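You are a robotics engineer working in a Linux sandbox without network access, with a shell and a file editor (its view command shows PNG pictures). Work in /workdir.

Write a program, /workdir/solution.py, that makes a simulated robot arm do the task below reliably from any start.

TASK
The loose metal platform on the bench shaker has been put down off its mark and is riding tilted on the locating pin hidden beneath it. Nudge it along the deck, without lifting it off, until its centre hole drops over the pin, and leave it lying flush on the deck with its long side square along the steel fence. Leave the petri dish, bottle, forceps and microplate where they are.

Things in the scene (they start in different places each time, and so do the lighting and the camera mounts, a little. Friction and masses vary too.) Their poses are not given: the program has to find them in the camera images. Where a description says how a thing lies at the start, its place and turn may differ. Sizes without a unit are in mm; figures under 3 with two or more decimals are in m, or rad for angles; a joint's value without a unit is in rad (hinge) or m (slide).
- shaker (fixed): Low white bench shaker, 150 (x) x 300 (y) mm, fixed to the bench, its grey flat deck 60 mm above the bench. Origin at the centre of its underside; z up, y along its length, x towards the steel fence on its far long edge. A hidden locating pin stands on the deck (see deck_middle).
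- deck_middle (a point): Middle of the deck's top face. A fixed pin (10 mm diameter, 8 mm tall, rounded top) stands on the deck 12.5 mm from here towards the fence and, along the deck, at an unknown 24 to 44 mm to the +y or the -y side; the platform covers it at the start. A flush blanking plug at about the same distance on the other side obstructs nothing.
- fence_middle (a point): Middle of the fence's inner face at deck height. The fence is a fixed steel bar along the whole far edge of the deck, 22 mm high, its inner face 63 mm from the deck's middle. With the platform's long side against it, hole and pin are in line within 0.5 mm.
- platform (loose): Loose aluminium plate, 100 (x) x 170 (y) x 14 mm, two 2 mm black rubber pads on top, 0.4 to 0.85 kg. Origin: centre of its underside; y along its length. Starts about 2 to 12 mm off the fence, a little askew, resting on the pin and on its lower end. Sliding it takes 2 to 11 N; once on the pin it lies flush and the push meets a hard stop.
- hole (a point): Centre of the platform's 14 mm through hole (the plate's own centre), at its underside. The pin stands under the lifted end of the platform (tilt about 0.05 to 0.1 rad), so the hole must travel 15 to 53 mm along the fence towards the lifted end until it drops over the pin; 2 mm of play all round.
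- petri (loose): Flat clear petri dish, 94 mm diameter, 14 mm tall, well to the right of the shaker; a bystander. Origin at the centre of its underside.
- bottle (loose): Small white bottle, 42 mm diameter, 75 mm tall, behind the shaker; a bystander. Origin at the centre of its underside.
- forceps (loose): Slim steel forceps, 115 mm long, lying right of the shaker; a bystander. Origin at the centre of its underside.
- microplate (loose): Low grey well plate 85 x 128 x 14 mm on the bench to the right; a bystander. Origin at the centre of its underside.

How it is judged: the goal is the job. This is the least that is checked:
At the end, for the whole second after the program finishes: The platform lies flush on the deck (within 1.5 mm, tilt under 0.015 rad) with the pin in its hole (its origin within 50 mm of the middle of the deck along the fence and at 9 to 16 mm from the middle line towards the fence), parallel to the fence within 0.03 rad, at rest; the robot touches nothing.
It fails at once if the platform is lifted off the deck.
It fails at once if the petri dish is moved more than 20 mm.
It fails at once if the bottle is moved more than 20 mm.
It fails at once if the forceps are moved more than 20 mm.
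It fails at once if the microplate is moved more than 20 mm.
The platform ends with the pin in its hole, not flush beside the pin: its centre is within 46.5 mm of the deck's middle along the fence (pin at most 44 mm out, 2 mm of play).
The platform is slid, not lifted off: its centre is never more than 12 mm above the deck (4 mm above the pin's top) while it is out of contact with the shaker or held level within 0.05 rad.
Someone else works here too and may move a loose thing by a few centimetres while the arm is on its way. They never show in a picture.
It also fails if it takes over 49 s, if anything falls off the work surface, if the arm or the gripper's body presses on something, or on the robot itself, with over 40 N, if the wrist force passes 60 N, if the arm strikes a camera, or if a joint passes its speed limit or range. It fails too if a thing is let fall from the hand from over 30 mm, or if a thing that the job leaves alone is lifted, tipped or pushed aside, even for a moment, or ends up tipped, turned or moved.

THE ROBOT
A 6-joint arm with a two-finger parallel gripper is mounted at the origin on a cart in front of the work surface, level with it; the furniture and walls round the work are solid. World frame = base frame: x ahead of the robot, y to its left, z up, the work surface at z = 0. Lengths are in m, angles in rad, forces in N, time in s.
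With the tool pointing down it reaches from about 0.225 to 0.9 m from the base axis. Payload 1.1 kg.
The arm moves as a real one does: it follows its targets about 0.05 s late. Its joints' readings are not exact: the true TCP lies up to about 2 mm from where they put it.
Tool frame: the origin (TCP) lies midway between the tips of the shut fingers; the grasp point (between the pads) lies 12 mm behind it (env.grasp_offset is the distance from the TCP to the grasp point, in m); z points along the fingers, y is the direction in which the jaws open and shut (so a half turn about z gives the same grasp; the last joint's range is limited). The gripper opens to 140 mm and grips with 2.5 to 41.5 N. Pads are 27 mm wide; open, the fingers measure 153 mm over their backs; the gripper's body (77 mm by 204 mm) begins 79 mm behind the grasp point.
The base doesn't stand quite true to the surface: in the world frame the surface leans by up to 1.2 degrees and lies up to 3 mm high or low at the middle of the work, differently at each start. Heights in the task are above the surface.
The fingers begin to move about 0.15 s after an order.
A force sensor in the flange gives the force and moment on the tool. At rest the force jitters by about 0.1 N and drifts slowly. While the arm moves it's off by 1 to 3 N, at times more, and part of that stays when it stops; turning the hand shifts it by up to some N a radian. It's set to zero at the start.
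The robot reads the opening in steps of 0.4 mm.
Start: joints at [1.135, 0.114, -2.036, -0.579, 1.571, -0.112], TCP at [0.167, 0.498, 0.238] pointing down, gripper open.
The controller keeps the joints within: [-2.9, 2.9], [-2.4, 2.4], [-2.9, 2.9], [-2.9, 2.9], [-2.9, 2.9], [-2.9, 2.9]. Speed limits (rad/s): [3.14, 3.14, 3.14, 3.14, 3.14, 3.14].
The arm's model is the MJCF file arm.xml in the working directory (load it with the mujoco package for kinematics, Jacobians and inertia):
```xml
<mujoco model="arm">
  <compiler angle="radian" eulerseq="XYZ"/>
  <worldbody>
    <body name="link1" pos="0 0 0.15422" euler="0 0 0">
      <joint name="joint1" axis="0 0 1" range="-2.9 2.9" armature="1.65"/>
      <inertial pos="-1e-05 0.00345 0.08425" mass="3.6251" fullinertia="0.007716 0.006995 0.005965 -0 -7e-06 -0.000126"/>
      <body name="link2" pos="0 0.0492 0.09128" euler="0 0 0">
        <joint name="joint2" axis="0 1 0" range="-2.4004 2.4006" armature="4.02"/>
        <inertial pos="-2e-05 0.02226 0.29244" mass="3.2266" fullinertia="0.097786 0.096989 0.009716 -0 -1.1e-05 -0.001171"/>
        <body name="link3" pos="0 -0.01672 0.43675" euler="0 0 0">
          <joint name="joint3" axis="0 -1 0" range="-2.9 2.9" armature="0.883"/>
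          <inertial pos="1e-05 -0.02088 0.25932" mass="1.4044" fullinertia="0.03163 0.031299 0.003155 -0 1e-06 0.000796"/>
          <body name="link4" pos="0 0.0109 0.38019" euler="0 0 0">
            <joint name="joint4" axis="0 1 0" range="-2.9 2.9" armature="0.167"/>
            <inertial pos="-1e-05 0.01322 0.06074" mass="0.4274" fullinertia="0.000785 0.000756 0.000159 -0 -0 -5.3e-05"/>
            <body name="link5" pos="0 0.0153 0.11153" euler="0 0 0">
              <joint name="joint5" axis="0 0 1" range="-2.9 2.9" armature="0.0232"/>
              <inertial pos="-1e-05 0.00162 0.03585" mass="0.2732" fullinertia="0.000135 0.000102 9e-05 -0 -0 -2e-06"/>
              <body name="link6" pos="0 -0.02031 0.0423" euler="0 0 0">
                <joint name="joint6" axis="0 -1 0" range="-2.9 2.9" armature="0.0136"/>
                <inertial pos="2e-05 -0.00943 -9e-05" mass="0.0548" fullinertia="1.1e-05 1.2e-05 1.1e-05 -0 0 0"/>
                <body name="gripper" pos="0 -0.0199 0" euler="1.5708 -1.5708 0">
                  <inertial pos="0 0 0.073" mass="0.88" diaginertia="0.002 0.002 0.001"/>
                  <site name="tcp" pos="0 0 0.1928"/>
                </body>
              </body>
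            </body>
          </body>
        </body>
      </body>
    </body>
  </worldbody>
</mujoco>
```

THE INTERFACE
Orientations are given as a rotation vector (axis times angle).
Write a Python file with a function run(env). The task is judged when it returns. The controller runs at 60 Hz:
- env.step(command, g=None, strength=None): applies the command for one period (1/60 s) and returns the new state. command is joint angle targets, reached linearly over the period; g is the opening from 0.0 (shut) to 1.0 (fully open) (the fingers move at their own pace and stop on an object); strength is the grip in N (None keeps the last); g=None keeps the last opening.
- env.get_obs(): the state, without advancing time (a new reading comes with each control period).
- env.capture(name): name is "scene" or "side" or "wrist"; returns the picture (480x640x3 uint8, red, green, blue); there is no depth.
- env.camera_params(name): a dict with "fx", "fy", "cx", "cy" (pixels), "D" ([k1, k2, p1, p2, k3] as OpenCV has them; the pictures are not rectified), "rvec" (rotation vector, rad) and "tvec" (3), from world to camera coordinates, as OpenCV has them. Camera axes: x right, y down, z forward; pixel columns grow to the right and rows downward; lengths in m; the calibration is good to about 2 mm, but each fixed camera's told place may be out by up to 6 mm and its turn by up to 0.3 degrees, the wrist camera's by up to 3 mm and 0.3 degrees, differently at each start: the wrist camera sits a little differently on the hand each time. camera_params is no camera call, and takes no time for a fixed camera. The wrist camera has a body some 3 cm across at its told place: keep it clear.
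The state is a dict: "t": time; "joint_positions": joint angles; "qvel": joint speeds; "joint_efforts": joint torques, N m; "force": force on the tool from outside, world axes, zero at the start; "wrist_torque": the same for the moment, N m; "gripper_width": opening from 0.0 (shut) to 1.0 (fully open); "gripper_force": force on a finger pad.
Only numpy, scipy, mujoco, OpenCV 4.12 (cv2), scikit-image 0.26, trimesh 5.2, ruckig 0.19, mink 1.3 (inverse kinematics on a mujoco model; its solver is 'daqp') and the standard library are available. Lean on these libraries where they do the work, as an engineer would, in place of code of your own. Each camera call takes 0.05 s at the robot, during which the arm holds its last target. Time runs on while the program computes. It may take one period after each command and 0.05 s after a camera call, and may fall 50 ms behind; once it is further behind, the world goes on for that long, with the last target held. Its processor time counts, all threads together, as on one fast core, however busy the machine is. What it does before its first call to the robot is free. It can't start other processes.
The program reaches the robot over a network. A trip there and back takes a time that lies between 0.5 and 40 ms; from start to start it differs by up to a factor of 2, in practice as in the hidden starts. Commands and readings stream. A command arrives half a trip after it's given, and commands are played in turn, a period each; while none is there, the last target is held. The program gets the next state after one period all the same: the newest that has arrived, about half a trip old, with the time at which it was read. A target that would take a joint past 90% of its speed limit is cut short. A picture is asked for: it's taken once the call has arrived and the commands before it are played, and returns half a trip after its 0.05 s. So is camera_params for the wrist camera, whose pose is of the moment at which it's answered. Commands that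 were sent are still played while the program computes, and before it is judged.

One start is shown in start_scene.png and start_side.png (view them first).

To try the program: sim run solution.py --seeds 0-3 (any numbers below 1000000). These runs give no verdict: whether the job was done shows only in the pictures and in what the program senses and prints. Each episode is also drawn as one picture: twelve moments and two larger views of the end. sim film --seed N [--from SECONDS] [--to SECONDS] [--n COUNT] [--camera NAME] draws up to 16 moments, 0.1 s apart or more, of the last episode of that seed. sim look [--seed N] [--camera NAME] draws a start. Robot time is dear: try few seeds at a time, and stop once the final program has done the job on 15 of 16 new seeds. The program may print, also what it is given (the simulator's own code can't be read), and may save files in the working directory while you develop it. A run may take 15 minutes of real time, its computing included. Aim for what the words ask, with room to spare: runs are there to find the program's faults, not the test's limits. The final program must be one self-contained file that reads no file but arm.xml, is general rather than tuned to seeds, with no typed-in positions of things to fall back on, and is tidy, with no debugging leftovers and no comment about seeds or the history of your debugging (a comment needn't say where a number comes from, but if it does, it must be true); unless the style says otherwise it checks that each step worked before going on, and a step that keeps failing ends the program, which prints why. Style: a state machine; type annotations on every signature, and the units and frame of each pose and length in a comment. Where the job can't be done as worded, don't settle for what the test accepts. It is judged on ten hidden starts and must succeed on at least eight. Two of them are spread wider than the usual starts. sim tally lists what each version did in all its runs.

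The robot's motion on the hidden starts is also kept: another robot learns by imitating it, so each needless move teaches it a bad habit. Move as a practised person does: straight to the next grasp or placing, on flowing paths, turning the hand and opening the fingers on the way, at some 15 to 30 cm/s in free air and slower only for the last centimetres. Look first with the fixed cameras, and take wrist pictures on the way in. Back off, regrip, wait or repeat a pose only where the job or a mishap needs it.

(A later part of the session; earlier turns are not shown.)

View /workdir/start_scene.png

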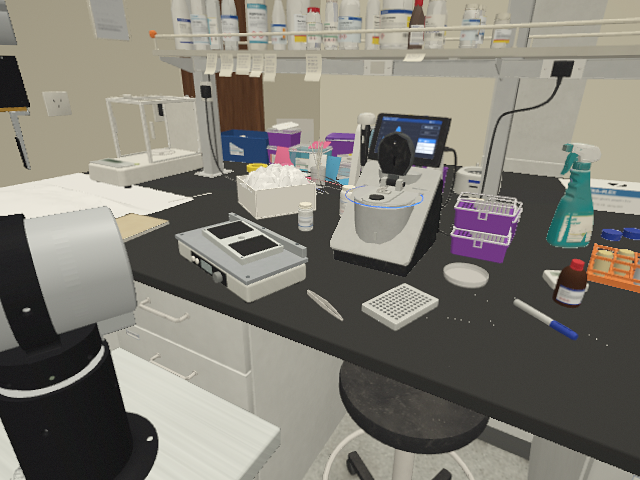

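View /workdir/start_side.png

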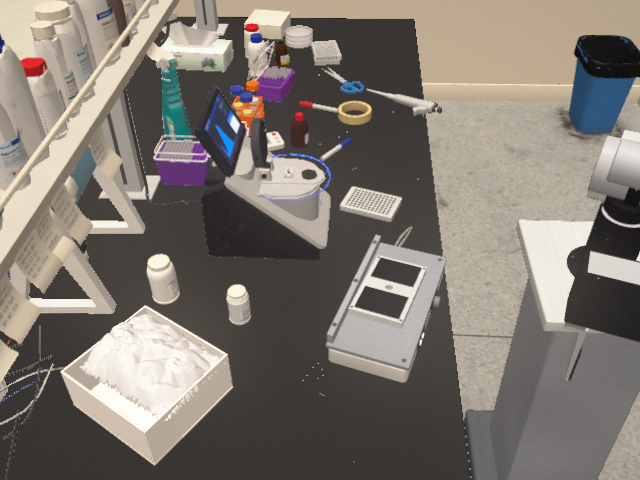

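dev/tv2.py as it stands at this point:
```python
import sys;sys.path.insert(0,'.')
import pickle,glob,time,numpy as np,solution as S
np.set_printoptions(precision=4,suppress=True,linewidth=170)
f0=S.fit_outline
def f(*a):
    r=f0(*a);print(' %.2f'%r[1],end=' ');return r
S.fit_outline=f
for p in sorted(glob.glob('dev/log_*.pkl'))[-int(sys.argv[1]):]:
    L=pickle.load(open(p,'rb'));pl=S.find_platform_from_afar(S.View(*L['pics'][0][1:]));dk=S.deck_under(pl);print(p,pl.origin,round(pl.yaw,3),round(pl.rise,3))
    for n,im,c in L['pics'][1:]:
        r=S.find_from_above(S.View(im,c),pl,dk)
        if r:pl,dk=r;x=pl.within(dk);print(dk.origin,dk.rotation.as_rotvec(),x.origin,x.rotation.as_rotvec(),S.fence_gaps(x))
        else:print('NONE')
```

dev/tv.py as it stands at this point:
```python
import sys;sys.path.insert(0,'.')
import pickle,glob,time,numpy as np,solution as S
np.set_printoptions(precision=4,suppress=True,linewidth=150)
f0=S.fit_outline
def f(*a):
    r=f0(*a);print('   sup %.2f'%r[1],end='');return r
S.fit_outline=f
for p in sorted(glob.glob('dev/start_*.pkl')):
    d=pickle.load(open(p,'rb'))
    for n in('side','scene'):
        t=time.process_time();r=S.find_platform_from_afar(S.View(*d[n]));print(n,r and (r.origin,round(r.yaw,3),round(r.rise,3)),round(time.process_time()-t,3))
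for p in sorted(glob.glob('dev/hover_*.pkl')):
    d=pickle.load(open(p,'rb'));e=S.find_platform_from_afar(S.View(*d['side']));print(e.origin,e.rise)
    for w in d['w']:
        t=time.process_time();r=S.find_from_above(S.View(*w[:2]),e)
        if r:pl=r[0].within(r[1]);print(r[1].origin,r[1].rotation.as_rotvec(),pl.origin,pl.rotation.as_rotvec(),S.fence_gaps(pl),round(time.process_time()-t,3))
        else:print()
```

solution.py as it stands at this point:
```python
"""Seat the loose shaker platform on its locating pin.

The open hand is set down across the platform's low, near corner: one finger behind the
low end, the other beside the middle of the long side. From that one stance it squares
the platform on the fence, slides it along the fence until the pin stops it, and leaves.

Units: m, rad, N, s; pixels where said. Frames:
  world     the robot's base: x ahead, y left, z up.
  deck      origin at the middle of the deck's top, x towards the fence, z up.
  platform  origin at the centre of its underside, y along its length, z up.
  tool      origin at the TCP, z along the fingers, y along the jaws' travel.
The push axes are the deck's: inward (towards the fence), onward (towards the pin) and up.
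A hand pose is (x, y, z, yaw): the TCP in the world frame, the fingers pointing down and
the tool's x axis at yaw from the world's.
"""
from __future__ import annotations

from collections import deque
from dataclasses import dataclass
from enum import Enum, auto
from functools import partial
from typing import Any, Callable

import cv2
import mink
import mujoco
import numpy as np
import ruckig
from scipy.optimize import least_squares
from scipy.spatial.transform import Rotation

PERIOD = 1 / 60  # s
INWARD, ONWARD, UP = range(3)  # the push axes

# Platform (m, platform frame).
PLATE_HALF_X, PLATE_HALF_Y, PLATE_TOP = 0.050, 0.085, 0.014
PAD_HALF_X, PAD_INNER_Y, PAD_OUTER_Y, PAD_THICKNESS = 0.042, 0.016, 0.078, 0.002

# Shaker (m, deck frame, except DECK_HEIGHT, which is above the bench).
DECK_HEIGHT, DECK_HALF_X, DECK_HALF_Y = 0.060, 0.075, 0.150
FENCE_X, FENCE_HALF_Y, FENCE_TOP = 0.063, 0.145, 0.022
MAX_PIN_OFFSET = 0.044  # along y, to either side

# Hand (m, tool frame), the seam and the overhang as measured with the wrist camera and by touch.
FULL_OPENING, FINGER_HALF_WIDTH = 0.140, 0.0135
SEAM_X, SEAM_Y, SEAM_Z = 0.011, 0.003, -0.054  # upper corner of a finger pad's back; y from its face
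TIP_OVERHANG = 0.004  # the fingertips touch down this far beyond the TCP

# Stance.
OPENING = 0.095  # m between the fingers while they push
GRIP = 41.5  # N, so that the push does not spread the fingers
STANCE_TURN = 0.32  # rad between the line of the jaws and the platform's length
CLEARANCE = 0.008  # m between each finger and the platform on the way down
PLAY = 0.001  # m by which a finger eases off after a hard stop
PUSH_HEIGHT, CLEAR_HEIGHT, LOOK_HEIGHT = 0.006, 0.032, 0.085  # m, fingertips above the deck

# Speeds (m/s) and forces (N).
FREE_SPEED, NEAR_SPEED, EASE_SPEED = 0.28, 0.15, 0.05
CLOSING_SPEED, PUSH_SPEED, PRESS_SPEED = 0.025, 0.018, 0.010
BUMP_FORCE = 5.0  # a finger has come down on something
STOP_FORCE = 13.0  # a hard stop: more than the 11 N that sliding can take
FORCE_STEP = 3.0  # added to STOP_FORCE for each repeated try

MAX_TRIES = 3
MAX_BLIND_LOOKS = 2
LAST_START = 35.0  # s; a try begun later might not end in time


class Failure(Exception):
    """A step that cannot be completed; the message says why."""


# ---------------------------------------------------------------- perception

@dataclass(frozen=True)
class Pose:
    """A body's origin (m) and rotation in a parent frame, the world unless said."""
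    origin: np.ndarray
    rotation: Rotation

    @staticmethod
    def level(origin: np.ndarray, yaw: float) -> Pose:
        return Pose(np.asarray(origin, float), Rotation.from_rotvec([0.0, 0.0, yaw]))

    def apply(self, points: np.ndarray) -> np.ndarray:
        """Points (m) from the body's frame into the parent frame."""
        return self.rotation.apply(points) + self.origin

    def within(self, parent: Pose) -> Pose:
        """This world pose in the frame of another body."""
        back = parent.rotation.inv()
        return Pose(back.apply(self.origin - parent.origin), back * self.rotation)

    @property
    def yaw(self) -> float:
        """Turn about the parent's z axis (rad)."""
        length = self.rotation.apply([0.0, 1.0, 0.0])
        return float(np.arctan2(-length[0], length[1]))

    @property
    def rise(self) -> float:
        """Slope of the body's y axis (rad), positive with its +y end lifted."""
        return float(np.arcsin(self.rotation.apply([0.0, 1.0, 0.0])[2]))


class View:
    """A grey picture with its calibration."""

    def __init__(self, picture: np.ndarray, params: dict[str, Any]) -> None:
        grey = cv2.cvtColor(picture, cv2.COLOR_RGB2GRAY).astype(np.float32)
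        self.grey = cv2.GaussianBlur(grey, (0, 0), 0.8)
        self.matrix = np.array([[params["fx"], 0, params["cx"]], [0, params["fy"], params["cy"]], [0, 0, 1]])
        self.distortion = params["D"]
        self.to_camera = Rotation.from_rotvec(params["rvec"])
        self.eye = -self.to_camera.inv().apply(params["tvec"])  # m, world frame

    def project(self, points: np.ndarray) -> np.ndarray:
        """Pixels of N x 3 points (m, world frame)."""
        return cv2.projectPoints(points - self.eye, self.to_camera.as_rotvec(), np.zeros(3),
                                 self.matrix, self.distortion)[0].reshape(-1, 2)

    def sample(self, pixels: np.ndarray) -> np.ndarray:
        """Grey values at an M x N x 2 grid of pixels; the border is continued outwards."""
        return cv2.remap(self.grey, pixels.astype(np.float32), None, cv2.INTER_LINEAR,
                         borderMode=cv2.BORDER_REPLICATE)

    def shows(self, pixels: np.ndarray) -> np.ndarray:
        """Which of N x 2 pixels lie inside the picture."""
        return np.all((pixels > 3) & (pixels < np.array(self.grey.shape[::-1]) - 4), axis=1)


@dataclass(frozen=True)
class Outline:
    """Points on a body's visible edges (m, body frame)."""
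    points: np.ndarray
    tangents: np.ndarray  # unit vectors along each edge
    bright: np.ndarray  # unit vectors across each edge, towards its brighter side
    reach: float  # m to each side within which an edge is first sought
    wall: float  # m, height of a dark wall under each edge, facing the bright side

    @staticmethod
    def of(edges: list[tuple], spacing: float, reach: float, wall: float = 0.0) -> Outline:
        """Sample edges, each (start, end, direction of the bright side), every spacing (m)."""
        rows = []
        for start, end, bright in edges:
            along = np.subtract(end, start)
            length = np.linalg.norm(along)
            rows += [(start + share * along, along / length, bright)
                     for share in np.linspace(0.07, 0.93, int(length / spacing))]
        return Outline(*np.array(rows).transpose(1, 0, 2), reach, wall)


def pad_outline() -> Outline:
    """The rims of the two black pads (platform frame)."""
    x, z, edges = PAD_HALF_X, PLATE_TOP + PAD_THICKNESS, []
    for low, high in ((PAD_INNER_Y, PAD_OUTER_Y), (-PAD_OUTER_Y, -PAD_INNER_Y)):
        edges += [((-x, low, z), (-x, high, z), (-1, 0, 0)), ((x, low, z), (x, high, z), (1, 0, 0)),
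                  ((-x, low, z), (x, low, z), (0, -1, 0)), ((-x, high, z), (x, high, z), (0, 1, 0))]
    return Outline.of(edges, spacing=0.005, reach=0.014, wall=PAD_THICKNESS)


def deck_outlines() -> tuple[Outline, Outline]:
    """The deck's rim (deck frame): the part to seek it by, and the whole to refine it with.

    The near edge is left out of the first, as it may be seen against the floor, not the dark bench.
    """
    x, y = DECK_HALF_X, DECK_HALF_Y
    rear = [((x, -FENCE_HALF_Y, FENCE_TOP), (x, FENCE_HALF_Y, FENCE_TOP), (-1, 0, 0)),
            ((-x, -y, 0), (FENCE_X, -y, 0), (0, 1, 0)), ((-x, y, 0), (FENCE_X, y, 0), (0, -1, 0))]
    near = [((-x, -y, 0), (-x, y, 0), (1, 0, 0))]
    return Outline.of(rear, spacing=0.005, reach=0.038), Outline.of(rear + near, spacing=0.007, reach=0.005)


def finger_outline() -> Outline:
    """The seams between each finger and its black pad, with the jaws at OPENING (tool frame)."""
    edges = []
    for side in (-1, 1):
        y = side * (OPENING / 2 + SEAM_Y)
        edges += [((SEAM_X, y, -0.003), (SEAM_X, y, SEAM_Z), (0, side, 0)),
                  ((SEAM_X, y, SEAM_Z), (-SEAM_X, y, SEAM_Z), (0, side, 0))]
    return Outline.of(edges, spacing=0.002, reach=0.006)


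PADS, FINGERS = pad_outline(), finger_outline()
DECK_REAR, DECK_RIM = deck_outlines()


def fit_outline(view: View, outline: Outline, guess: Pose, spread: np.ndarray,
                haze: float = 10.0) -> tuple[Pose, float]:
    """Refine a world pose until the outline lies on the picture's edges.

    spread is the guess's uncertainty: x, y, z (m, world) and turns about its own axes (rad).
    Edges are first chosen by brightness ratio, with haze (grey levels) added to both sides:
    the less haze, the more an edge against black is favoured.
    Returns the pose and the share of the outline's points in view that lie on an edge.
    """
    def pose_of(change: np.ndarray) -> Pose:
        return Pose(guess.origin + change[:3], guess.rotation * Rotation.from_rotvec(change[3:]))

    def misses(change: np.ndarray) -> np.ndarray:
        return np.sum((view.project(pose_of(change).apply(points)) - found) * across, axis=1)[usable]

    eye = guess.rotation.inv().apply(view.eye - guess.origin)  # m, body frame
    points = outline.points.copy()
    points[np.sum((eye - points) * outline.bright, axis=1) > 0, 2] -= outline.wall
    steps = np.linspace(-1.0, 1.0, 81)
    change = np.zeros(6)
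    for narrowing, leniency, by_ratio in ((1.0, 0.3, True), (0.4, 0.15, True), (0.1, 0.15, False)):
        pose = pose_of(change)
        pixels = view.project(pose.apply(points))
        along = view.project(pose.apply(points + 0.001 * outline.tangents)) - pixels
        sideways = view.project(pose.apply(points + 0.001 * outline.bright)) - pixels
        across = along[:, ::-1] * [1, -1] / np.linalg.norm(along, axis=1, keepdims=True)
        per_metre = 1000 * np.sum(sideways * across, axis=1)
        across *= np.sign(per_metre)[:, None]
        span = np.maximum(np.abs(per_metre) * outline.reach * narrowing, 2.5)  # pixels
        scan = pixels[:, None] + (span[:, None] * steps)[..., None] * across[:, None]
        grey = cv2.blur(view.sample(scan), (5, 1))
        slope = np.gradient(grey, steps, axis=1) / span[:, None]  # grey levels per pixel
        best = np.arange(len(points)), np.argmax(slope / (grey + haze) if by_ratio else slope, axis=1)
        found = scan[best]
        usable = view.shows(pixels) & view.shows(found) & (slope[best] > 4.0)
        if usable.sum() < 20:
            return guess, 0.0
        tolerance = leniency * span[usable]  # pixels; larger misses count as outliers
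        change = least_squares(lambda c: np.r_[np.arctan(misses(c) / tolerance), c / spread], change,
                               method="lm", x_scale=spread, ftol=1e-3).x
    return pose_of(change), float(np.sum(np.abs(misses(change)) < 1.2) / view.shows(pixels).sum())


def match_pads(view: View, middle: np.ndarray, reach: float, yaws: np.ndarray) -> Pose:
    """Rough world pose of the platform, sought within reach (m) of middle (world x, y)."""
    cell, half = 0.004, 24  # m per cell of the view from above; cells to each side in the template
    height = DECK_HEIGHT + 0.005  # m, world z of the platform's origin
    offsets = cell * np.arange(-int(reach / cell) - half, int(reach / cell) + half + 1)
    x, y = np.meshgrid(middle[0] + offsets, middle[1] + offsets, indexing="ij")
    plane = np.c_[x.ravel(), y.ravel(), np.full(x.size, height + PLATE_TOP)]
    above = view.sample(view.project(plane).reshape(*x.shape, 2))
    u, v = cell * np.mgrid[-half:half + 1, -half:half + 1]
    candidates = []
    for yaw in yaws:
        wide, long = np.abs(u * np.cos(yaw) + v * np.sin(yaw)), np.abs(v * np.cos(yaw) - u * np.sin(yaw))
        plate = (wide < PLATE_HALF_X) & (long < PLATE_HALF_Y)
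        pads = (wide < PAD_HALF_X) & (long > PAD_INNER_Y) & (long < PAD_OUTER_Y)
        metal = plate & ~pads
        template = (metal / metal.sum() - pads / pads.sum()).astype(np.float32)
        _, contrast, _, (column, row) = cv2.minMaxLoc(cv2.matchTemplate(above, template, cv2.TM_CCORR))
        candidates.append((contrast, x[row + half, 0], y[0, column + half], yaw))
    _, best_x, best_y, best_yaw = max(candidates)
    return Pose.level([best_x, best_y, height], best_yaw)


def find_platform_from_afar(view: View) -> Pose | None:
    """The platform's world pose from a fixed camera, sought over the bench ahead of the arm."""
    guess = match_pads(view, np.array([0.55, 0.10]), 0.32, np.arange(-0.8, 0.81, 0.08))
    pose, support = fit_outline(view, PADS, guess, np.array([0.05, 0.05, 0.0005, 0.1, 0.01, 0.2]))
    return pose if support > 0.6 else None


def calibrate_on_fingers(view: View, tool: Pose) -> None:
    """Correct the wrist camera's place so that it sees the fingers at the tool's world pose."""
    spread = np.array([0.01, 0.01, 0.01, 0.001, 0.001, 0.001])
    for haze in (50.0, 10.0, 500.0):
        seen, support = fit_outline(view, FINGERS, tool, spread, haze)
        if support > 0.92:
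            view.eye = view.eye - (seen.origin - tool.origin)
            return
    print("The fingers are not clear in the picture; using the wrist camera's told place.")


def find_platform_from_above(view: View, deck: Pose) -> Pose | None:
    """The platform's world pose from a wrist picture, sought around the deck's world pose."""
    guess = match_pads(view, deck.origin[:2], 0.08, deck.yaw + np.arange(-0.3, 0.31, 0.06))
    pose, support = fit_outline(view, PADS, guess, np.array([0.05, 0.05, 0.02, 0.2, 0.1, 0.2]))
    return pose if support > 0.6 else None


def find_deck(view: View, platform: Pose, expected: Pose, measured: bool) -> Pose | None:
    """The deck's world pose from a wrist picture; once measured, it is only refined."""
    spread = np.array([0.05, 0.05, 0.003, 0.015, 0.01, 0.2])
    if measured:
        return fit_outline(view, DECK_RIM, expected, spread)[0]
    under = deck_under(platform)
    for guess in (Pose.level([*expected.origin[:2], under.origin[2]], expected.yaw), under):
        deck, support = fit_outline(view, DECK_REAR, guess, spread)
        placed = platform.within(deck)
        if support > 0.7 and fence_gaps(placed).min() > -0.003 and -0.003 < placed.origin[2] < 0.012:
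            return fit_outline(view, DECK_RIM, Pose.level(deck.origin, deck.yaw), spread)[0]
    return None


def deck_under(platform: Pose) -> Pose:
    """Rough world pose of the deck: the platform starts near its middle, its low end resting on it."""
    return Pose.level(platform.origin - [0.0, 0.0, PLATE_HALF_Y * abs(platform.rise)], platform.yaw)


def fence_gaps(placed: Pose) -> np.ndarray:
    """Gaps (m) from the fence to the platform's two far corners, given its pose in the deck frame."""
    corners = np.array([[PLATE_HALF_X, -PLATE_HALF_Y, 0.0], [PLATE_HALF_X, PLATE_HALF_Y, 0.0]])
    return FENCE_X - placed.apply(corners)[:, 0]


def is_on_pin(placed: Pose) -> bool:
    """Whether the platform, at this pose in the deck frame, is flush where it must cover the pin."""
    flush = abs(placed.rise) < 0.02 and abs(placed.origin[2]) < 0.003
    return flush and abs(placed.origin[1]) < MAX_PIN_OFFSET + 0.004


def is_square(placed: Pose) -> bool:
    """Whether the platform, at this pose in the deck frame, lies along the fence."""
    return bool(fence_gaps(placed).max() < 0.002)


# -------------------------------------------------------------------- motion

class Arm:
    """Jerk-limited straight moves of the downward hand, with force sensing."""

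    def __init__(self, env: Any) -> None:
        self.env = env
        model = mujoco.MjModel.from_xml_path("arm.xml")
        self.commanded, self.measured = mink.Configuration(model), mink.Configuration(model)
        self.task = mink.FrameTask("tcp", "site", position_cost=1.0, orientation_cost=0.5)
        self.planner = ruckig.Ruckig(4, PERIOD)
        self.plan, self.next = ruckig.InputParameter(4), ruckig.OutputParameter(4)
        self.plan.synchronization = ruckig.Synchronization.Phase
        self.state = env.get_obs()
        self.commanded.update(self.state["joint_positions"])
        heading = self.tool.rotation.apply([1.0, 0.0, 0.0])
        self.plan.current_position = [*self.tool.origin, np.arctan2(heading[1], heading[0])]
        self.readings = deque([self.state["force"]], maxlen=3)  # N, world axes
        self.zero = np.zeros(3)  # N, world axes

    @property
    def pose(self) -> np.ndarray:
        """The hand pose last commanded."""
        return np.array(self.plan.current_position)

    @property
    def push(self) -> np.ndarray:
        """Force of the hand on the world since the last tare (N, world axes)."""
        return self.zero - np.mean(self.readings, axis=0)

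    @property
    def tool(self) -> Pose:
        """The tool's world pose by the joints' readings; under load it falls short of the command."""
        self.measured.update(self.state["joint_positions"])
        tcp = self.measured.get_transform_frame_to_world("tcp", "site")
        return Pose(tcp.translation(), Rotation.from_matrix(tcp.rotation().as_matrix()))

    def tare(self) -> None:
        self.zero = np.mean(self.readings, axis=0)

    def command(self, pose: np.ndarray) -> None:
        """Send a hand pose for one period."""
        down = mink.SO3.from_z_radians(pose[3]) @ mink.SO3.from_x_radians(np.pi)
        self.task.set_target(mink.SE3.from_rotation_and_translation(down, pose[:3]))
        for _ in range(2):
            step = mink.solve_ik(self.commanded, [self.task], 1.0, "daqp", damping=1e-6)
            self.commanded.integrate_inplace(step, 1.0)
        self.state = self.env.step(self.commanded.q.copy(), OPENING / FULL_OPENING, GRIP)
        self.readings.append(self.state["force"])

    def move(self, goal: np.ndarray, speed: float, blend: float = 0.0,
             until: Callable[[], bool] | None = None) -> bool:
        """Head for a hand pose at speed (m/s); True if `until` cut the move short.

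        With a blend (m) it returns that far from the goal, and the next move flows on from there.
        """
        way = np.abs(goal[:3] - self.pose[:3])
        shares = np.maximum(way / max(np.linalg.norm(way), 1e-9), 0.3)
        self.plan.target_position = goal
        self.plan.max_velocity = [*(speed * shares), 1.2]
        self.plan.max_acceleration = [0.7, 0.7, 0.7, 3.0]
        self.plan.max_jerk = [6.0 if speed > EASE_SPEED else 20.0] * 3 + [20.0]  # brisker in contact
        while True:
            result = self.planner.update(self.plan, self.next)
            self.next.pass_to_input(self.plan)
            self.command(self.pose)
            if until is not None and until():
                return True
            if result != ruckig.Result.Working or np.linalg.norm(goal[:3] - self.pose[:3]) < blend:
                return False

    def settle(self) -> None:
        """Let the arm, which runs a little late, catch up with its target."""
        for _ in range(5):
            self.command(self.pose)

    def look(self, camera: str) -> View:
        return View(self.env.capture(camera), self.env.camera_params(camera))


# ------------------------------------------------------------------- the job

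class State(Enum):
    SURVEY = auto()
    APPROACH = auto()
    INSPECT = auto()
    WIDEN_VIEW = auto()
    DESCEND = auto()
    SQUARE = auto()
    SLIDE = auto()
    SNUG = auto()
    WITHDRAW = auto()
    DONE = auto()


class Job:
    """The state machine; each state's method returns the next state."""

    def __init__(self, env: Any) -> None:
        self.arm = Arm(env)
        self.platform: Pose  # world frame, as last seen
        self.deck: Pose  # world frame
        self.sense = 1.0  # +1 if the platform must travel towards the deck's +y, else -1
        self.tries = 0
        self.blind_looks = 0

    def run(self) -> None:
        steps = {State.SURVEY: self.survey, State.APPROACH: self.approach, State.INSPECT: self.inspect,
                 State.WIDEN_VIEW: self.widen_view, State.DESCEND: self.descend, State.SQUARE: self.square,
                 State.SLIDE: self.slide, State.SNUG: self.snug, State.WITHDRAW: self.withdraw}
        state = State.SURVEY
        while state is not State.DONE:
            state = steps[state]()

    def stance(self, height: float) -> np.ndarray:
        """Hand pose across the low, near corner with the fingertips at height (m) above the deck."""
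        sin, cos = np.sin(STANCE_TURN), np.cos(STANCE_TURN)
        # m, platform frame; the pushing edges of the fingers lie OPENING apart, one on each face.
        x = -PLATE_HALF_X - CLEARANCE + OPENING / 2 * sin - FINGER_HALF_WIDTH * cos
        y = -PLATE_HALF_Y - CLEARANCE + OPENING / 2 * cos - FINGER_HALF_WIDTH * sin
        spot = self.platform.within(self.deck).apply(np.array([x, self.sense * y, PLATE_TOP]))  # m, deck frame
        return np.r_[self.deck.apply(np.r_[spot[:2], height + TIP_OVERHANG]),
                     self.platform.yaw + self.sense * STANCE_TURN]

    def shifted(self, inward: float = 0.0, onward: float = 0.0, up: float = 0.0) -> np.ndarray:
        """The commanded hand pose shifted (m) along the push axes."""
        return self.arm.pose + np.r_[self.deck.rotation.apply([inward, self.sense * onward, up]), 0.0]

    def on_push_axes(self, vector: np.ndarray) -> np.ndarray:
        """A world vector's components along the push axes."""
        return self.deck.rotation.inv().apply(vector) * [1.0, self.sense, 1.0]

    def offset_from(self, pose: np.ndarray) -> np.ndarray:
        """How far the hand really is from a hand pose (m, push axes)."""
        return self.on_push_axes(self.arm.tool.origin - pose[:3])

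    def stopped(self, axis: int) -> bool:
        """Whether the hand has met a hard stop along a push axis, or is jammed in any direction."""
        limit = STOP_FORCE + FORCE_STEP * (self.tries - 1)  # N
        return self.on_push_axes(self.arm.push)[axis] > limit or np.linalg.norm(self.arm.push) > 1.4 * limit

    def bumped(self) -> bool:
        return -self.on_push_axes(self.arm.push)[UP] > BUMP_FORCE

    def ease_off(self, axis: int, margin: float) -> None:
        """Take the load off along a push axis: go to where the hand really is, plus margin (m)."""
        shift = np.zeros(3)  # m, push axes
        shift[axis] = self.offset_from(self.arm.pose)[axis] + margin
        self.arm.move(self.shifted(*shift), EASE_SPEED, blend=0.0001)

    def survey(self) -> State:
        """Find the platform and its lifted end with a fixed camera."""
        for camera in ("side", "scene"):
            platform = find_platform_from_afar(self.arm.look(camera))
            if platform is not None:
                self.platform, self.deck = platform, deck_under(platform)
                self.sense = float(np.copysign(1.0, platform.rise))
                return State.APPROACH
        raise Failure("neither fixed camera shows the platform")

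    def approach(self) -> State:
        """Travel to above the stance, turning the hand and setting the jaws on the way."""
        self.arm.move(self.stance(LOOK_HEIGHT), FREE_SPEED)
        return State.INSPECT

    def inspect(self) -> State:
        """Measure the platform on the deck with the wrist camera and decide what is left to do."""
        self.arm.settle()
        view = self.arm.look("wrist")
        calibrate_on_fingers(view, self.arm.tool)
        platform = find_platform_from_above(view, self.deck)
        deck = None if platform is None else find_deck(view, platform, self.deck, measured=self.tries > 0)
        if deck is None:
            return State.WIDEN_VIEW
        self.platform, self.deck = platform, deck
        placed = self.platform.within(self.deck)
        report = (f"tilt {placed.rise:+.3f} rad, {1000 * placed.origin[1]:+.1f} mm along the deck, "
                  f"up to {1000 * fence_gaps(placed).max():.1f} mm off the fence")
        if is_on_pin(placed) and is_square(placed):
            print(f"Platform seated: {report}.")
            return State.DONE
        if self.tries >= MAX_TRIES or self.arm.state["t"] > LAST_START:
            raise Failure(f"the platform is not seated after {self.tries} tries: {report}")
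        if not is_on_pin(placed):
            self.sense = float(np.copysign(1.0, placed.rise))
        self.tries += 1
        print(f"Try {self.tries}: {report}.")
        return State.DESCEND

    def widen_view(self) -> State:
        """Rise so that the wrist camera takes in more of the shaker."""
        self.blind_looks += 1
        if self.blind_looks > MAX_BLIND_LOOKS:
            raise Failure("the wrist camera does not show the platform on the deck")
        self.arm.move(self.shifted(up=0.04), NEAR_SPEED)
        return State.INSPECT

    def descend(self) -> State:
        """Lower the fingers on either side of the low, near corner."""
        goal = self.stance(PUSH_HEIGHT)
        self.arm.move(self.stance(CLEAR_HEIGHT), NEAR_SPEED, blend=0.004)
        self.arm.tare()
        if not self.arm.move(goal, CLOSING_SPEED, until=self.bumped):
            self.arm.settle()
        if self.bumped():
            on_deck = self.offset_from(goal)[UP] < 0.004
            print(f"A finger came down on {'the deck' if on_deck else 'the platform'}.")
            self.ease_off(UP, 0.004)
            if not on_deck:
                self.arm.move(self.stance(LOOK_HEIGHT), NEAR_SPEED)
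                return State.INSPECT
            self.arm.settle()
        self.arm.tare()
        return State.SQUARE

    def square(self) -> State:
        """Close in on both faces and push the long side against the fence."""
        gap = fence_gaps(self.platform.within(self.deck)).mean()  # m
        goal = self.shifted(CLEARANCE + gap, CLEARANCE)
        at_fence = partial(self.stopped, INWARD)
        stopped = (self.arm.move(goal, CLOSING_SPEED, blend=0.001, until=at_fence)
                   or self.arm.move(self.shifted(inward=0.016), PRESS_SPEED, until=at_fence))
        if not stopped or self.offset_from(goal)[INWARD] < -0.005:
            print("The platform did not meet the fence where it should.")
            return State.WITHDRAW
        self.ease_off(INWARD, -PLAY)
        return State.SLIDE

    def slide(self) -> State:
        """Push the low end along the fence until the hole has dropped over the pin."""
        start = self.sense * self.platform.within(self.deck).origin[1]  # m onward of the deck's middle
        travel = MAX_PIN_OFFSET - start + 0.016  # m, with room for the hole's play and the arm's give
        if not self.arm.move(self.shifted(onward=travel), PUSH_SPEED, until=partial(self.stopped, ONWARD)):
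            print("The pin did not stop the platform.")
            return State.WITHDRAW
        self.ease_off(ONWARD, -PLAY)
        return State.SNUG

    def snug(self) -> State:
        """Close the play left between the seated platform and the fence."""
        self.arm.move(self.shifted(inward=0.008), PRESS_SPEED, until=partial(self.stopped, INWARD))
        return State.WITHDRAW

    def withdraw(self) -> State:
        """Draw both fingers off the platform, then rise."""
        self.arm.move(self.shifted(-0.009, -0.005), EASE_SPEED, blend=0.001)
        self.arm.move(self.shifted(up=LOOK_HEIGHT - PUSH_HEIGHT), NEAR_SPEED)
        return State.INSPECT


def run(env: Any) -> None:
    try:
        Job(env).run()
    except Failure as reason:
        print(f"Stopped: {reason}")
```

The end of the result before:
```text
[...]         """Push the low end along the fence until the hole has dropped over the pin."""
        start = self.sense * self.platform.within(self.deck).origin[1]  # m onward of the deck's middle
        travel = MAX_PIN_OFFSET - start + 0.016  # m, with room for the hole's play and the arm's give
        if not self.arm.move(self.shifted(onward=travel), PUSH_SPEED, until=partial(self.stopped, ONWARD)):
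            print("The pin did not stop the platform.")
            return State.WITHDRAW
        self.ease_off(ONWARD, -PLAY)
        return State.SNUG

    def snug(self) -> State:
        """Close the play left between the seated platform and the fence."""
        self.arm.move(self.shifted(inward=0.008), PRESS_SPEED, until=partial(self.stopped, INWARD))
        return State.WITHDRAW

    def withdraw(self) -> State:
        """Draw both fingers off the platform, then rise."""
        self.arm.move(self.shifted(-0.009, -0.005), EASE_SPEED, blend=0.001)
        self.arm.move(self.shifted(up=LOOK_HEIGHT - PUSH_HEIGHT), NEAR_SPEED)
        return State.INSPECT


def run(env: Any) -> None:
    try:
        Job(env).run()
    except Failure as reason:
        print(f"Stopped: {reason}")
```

```bash
cd /workdir; python - <<'E'
s=open('solution.py').read()
def rep(a,b):
    global s
    assert s.count(a)==1,a
    s=s.replace(a,b)
rep("match_pads(view, np.array([0.55, 0.10]), 0.32,","match_pads(view, SEARCH_MIDDLE, SEARCH_REACH,")
rep("# Platform (m, platform frame).","# The square of bench that the fixed cameras search: its middle and half side (m, world x and y).\nSEARCH_MIDDLE, SEARCH_REACH = np.array([0.55, 0.15]), 0.38\n\n# Platform (m, platform frame).")
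rep('''yaw: float) -> Pose:
''','''yaw: float) -> Pose:
        """An untilted pose at origin (m), turned by yaw (rad)."""
''')
rep('''        self.arm.move(self.shifted(inward=0.008), PRESS_SPEED, until=partial(self.stopped, INWARD))
''','''        if not self.arm.move(self.shifted(inward=0.010), PRESS_SPEED, until=partial(self.stopped, INWARD)):
            print("The last press did not meet the fence.")
''')
rep("    for narrowing, leniency, by_ratio","    # Each round scans a smaller share of the reach, across each edge, and refits the pose.\n    for narrowing, leniency, by_ratio")
rep("LAST_START = 35.0","LAST_START = 34.0")
rep("# Hand (m, tool frame), the seam and the overhang as measured with the wrist camera and by touch.","# Hand (m, tool frame); the seam was measured in wrist pictures, the overhang by touching the deck.")
open('solution.py','w').write(s)
E
python - <<'E'
import sys;sys.path.insert(0,'.')
import pickle,glob,numpy as np,solution as S
for p in sorted(glob.glob('dev/log_*.pkl')):
    L=pickle.load(open(p,'rb'));r=S.find_platform_from_afar(S.View(*L['pics'][0][1:]));print(((r.origin-L['o'])*1e3).round(),round(r.rise*L['sense'],3),end=' | ')
print([S.find_platform_from_afar(S.View(*pickle.load(open(p,'rb'))['scene'])) is not None for p in glob.glob('dev/start_*')])
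class E:
    def get_obs(s):return dict(joint_positions=np.array([1.135,.114,-2.036,-.579,1.571,-.112]),force=np.zeros(3))
a=S.Arm(E());a.command=lambda p:None;rng=np.random.default_rng(0);home=a.pose;err=0
for k in range(6000):
    d=rng.normal(size=3)*rng.choice([.002,.01,.05])*(rng.random(3)<.6);g=a.pose+np.r_[d+rng.normal(size=3)*1e-4,rng.choice([0,0,.01,.3])*rng.normal()]
    try:a.move(g,rng.choice([.01,.018,.025,.05,.15,.28]),rng.choice([0,.0001,.001,.004]),lambda:rng.random()<.02)
    except Exception as e:err+=1
print('ruckig errors',err)
E
sim run solution.py --seeds 100-107 | grep -v drawn
```

```text
[ 22. -50.   7.] 0.077 | [ 5. 10.  4.] 0.039 | [ -0. -43.   6.] 0.094 | [ 7. -0. 12.] 0.075 | [ 3. -1.  7.] 0.094 | [ 8. -7.  2.] 0.067 | [ 7. -6.  8.] -0.07 | [16.  3. 12.] 0.067 | [ 8. -6.  4.] 0.07 | [ 4. -9.  7.] 0.063 | [ 5. -1.  5.] 0.094 | [ 8.  8. 10.] 0.072 | [  4. -11.   5.] 0.066 | [True, True, True, True, True, True, True, True]
ruckig errors 0
seed 100: ran (11.62 s, 0.18 s of it while the program computed)
  peaks (forces smoothed over 0.04 s; joint_speed as a share of its limit): {'wrist_N': 26.31, 'joint_speed': 0.19}
  printed:
    Try 1: tilt +0.061 rad, +2.4 mm along the deck, up to 9.7 mm off the fence.
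    Platform seated: tilt -0.003 rad, +37.5 mm along the deck, up to -0.1 mm off the fence.
seed 101: ran (12.47 s, 0.17 s of it while the program computed)
  peaks (forces smoothed over 0.04 s; joint_speed as a share of its limit): {'wrist_N': 23.1, 'joint_speed': 0.19}
  printed:
    Try 1: tilt +0.057 rad, -0.0 mm along the deck, up to 9.6 mm off the fence.
    Platform seated: tilt +0.004 rad, +44.6 mm along the deck, up to -0.1 mm off the fence.
seed 102: ran (11.78 s, 0.12 s of it while the program computed)
  peaks (forces smoothed over 0.04 s; joint_speed as a share of its limit): {'wrist_N': 22.3, 'joint_speed': 0.23}
  printed:
    Try 1: tilt +0.068 rad, +4.7 mm along the deck, up to 11.5 mm off the fence.
    Platform seated: tilt +0.004 rad, +35.2 mm along the deck, up to -0.0 mm off the fence.
seed 103: ran (11.31 s, 0.2 s of it while the program computed)
  peaks (forces smoothed over 0.04 s; joint_speed as a share of its limit): {'wrist_N': 22.35, 'joint_speed': 0.23}
  printed:
    Try 1: tilt -0.072 rad, -1.2 mm along the deck, up to 7.7 mm off the fence.
    Platform seated: tilt -0.001 rad, -32.2 mm along the deck, up to -0.1 mm off the fence.
seed 104: ran (12.01 s, 0.05 s of it while the program computed)
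  peaks (forces smoothed over 0.04 s; joint_speed as a share of its limit): {'wrist_N': 21.02, 'joint_speed': 0.28}
  printed:
    Try 1: tilt -0.068 rad, +4.0 mm along the deck, up to 9.5 mm off the fence.
    Platform seated: tilt -0.003 rad, -32.9 mm along the deck, up to 0.1 mm off the fence.
seed 105: ran (11.04 s, 0.05 s of it while the program computed)
  peaks (forces smoothed over 0.04 s; joint_speed as a share of its limit): {'wrist_N': 20.51, 'joint_speed': 0.27}
  printed:
    Try 1: tilt -0.074 rad, -4.9 mm along the deck, up to 7.6 mm off the fence.
    Platform seated: tilt -0.004 rad, -33.9 mm along the deck, up to 0.0 mm off the fence.
seed 106: ran (12.32 s, 0.12 s of it while the program computed)
  peaks (forces smoothed over 0.04 s; joint_speed as a share of its limit): {'wrist_N': 22.43, 'joint_speed': 0.26}
  printed:
    Try 1: tilt -0.062 rad, +7.2 mm along the deck, up to 11.1 mm off the fence.
    Platform seated: tilt -0.001 rad, -39.6 mm along the deck, up to -0.2 mm off the fence.
seed 107: ran (11.44 s, 0.1 s of it while the program computed)
  peaks (forces smoothed over 0.04 s; joint_speed as a share of its limit): {'wrist_N': 24.26, 'joint_speed': 0.21}
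  printed:
    Try 1: tilt -0.066 rad, -7.6 mm along the deck, up to 10.0 mm off the fence.
    Platform seated: tilt +0.001 rad, -42.9 mm along the deck, up to -0.0 mm off the fence.
8 run
```

```bash
cd /workdir; sim run solution.py --seeds 108-115 | grep -v drawn; python - <<'E'
import cv2,glob,numpy as np
a=[];b=[]
for s in range(100,116):
    im=cv2.imread(glob.glob(f'pics/film_*_{s}.png')[0]);a.append(cv2.resize(im[675:1000,:600],(480,260),interpolation=cv2.INTER_AREA))
    b.append(np.hstack([im[60:190,60:300],im[510:640,960:1200]]))
g=lambda a:np.vstack([np.hstack(a[i:i+4]) for i in range(0,16,4)])
cv2.imwrite('dev/e.png',g(a));cv2.imwrite('dev/b.png',g(b))
E
sim tally
```

View /workdir/dev/e.png

View /workdir/dev/b.png

```text
seed 108: ran (11.56 s, 0.11 s of it while the program computed)
  peaks (forces smoothed over 0.04 s; joint_speed as a share of its limit): {'wrist_N': 22.8, 'joint_speed': 0.21}
  printed:
    Try 1: tilt +0.068 rad, -1.4 mm along the deck, up to 10.9 mm off the fence.
    Platform seated: tilt +0.001 rad, +27.6 mm along the deck, up to -0.1 mm off the fence.
seed 109: ran (10.97 s)
  peaks (forces smoothed over 0.04 s; joint_speed as a share of its limit): {'wrist_N': 23.98, 'joint_speed': 0.19}
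  printed:
    Try 1: tilt +0.068 rad, +2.8 mm along the deck, up to 9.5 mm off the fence.
    Platform seated: tilt +0.002 rad, +30.0 mm along the deck, up to -0.1 mm off the fence.
seed 110: ran (11.67 s, 0.13 s of it while the program computed)
  peaks (forces smoothed over 0.04 s; joint_speed as a share of its limit): {'wrist_N': 23.23, 'joint_speed': 0.23}
  printed:
    Try 1: tilt -0.067 rad, -7.6 mm along the deck, up to 9.0 mm off the fence.
    Platform seated: tilt -0.006 rad, -44.3 mm along the deck, up to 0.1 mm off the fence.
seed 111: ran (11.99 s, 0.11 s of it while the program computed)
  peaks (forces smoothed over 0.04 s; joint_speed as a share of its limit): {'wrist_N': 23.21, 'joint_speed': 0.24}
  printed:
    Try 1: tilt +0.061 rad, -6.4 mm along the deck, up to 6.8 mm off the fence.
    Platform seated: tilt -0.003 rad, +28.5 mm along the deck, up to -0.2 mm off the fence.
seed 112: ran (12.25 s)
  peaks (forces smoothed over 0.04 s; joint_speed as a share of its limit): {'wrist_N': 18.84, 'joint_speed': 0.27}
  printed:
    Try 1: tilt -0.061 rad, +6.9 mm along the deck, up to 9.0 mm off the fence.
    Platform seated: tilt -0.006 rad, -39.8 mm along the deck, up to 0.0 mm off the fence.
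seed 113: ran (12.44 s, 0.17 s of it while the program computed)
  peaks (forces smoothed over 0.04 s; joint_speed as a share of its limit): {'wrist_N': 22.28, 'joint_speed': 0.18}
  printed:
    Try 1: tilt +0.060 rad, -3.1 mm along the deck, up to 8.3 mm off the fence.
    Platform seated: tilt +0.003 rad, +46.1 mm along the deck, up to -0.1 mm off the fence.
seed 114: ran (12.01 s, 0.12 s of it while the program computed)
  peaks (forces smoothed over 0.04 s; joint_speed as a share of its limit): {'wrist_N': 23.01, 'joint_speed': 0.18}
  printed:
    Try 1: tilt +0.066 rad, +1.1 mm along the deck, up to 10.9 mm off the fence.
    Platform seated: tilt +0.001 rad, +39.0 mm along the deck, up to -0.1 mm off the fence.
seed 115: ran (11.4 s, 0.17 s of it while the program computed)
  peaks (forces smoothed over 0.04 s; joint_speed as a share of its limit): {'wrist_N': 23.34, 'joint_speed': 0.19}
  printed:
    Try 1: tilt +0.064 rad, -0.4 mm along the deck, up to 9.3 mm off the fence.
    Platform seated: tilt +0.005 rad, +28.4 mm along the deck, up to -0.1 mm off the fence.
8 run
version 1, dev/grab.py: 8 runs, on seeds 0-7; peak wrist force 0 N, highest fall 0 mm, largest shift of a thing to be left alone 0 mm
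version 2, dev/hover.py: 2 runs, on seeds 0-1; peak wrist force 1 N, highest fall 0 mm, largest shift of a thing to be left alone 0 mm
version 3, dev/log.py: 11 runs, on seeds 0-6,8,11; peak wrist force 60 N, highest fall 2 mm, largest shift of a thing to be left alone 0 mm
version 4, dev/touch.py: 6 runs, on seeds 7-12; peak wrist force 11 N, highest fall 0 mm, largest shift of a thing to be left alone 0 mm
version 5, dev/fault.py: 2 runs, on seeds 13-14; peak wrist force 28 N, highest fall 1 mm, largest shift of a thing to be left alone 0 mm
version 6, solution.py as it stands: 16 runs, on seeds 100-115; peak wrist force 26 N, highest fall 2 mm, largest shift of a thing to be left alone 0 mm
```

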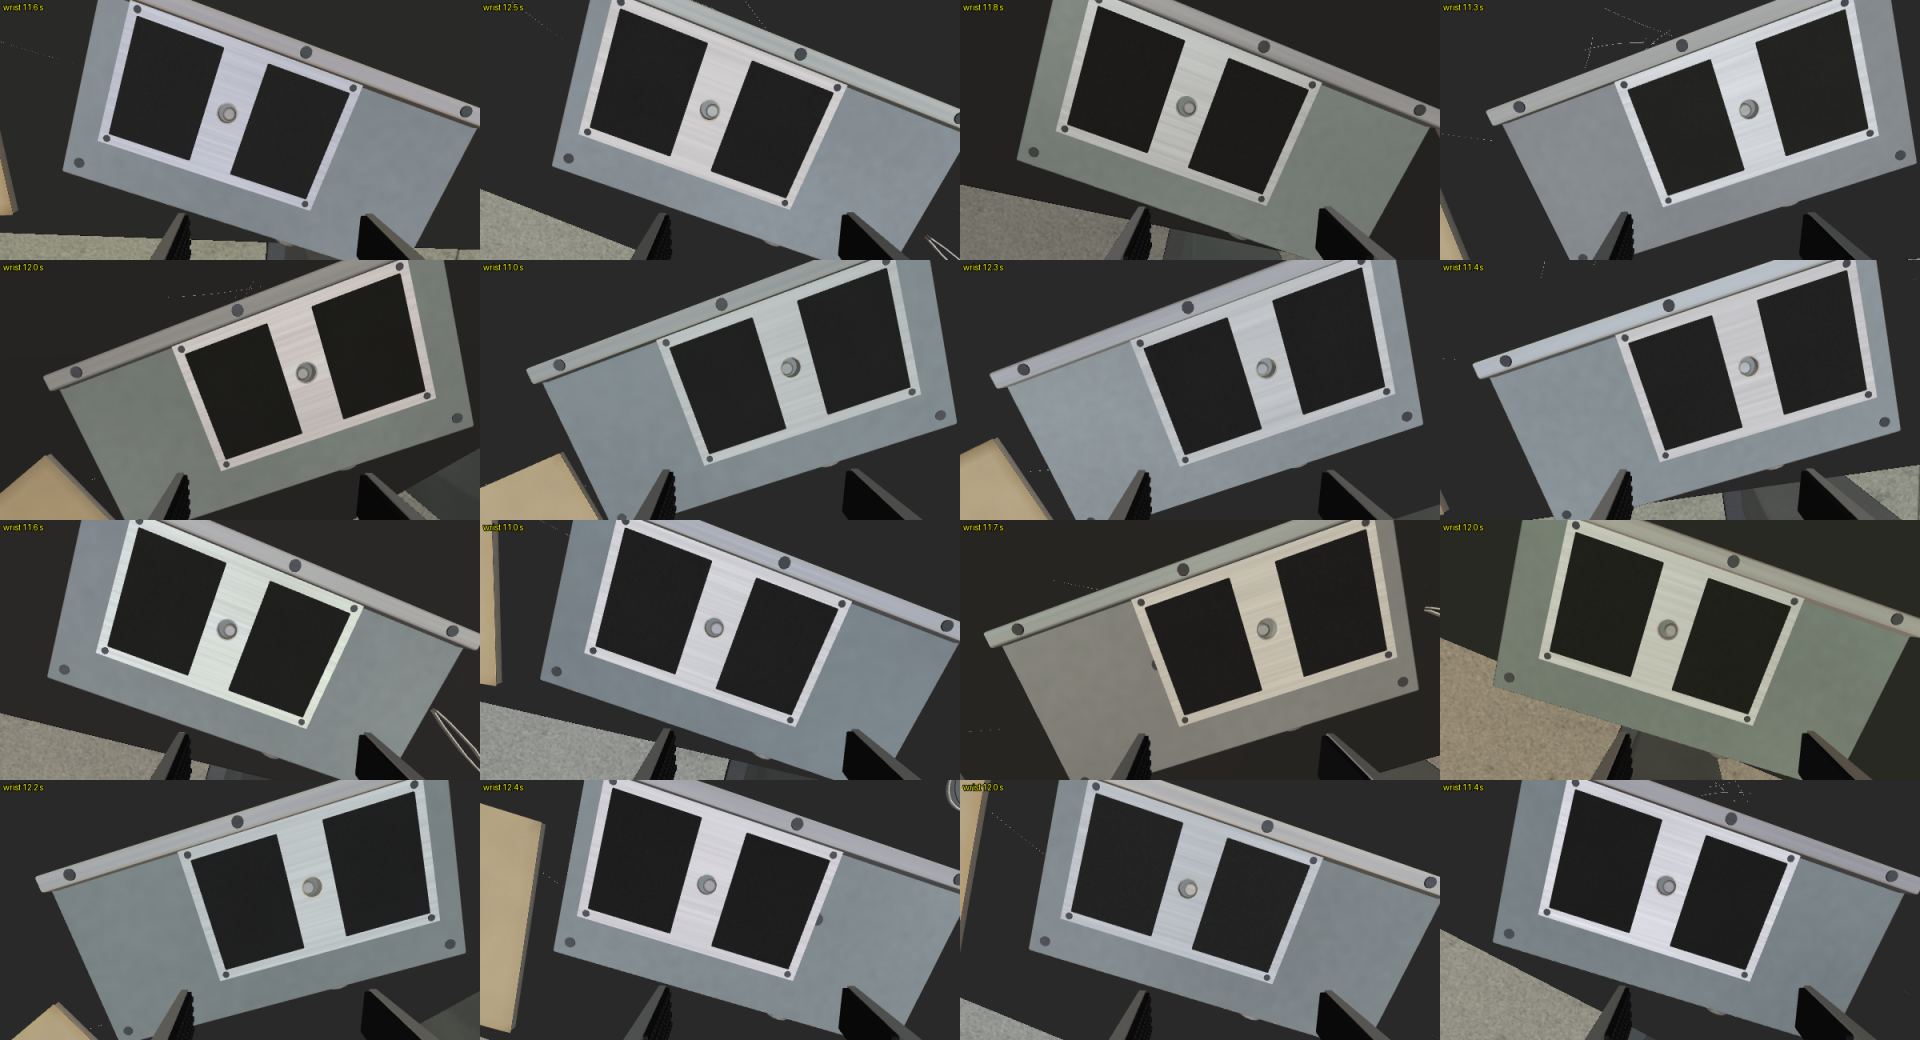

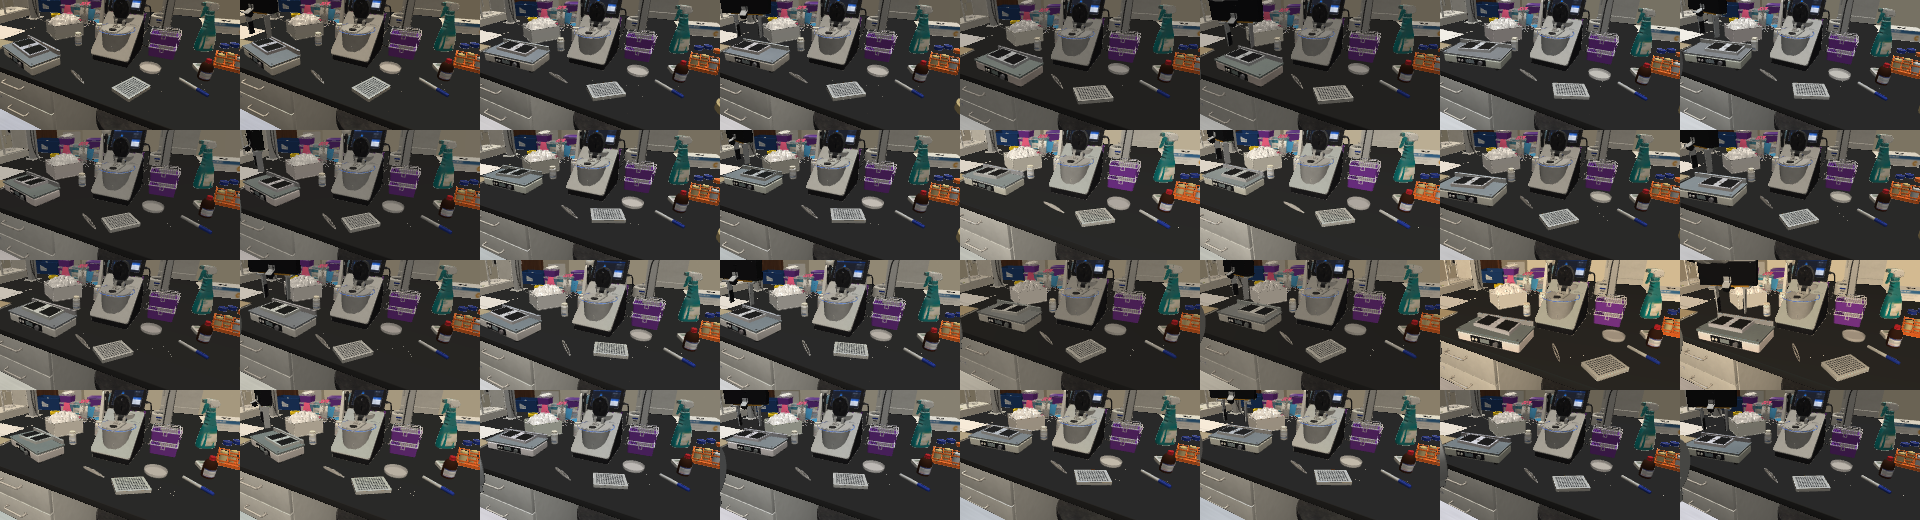

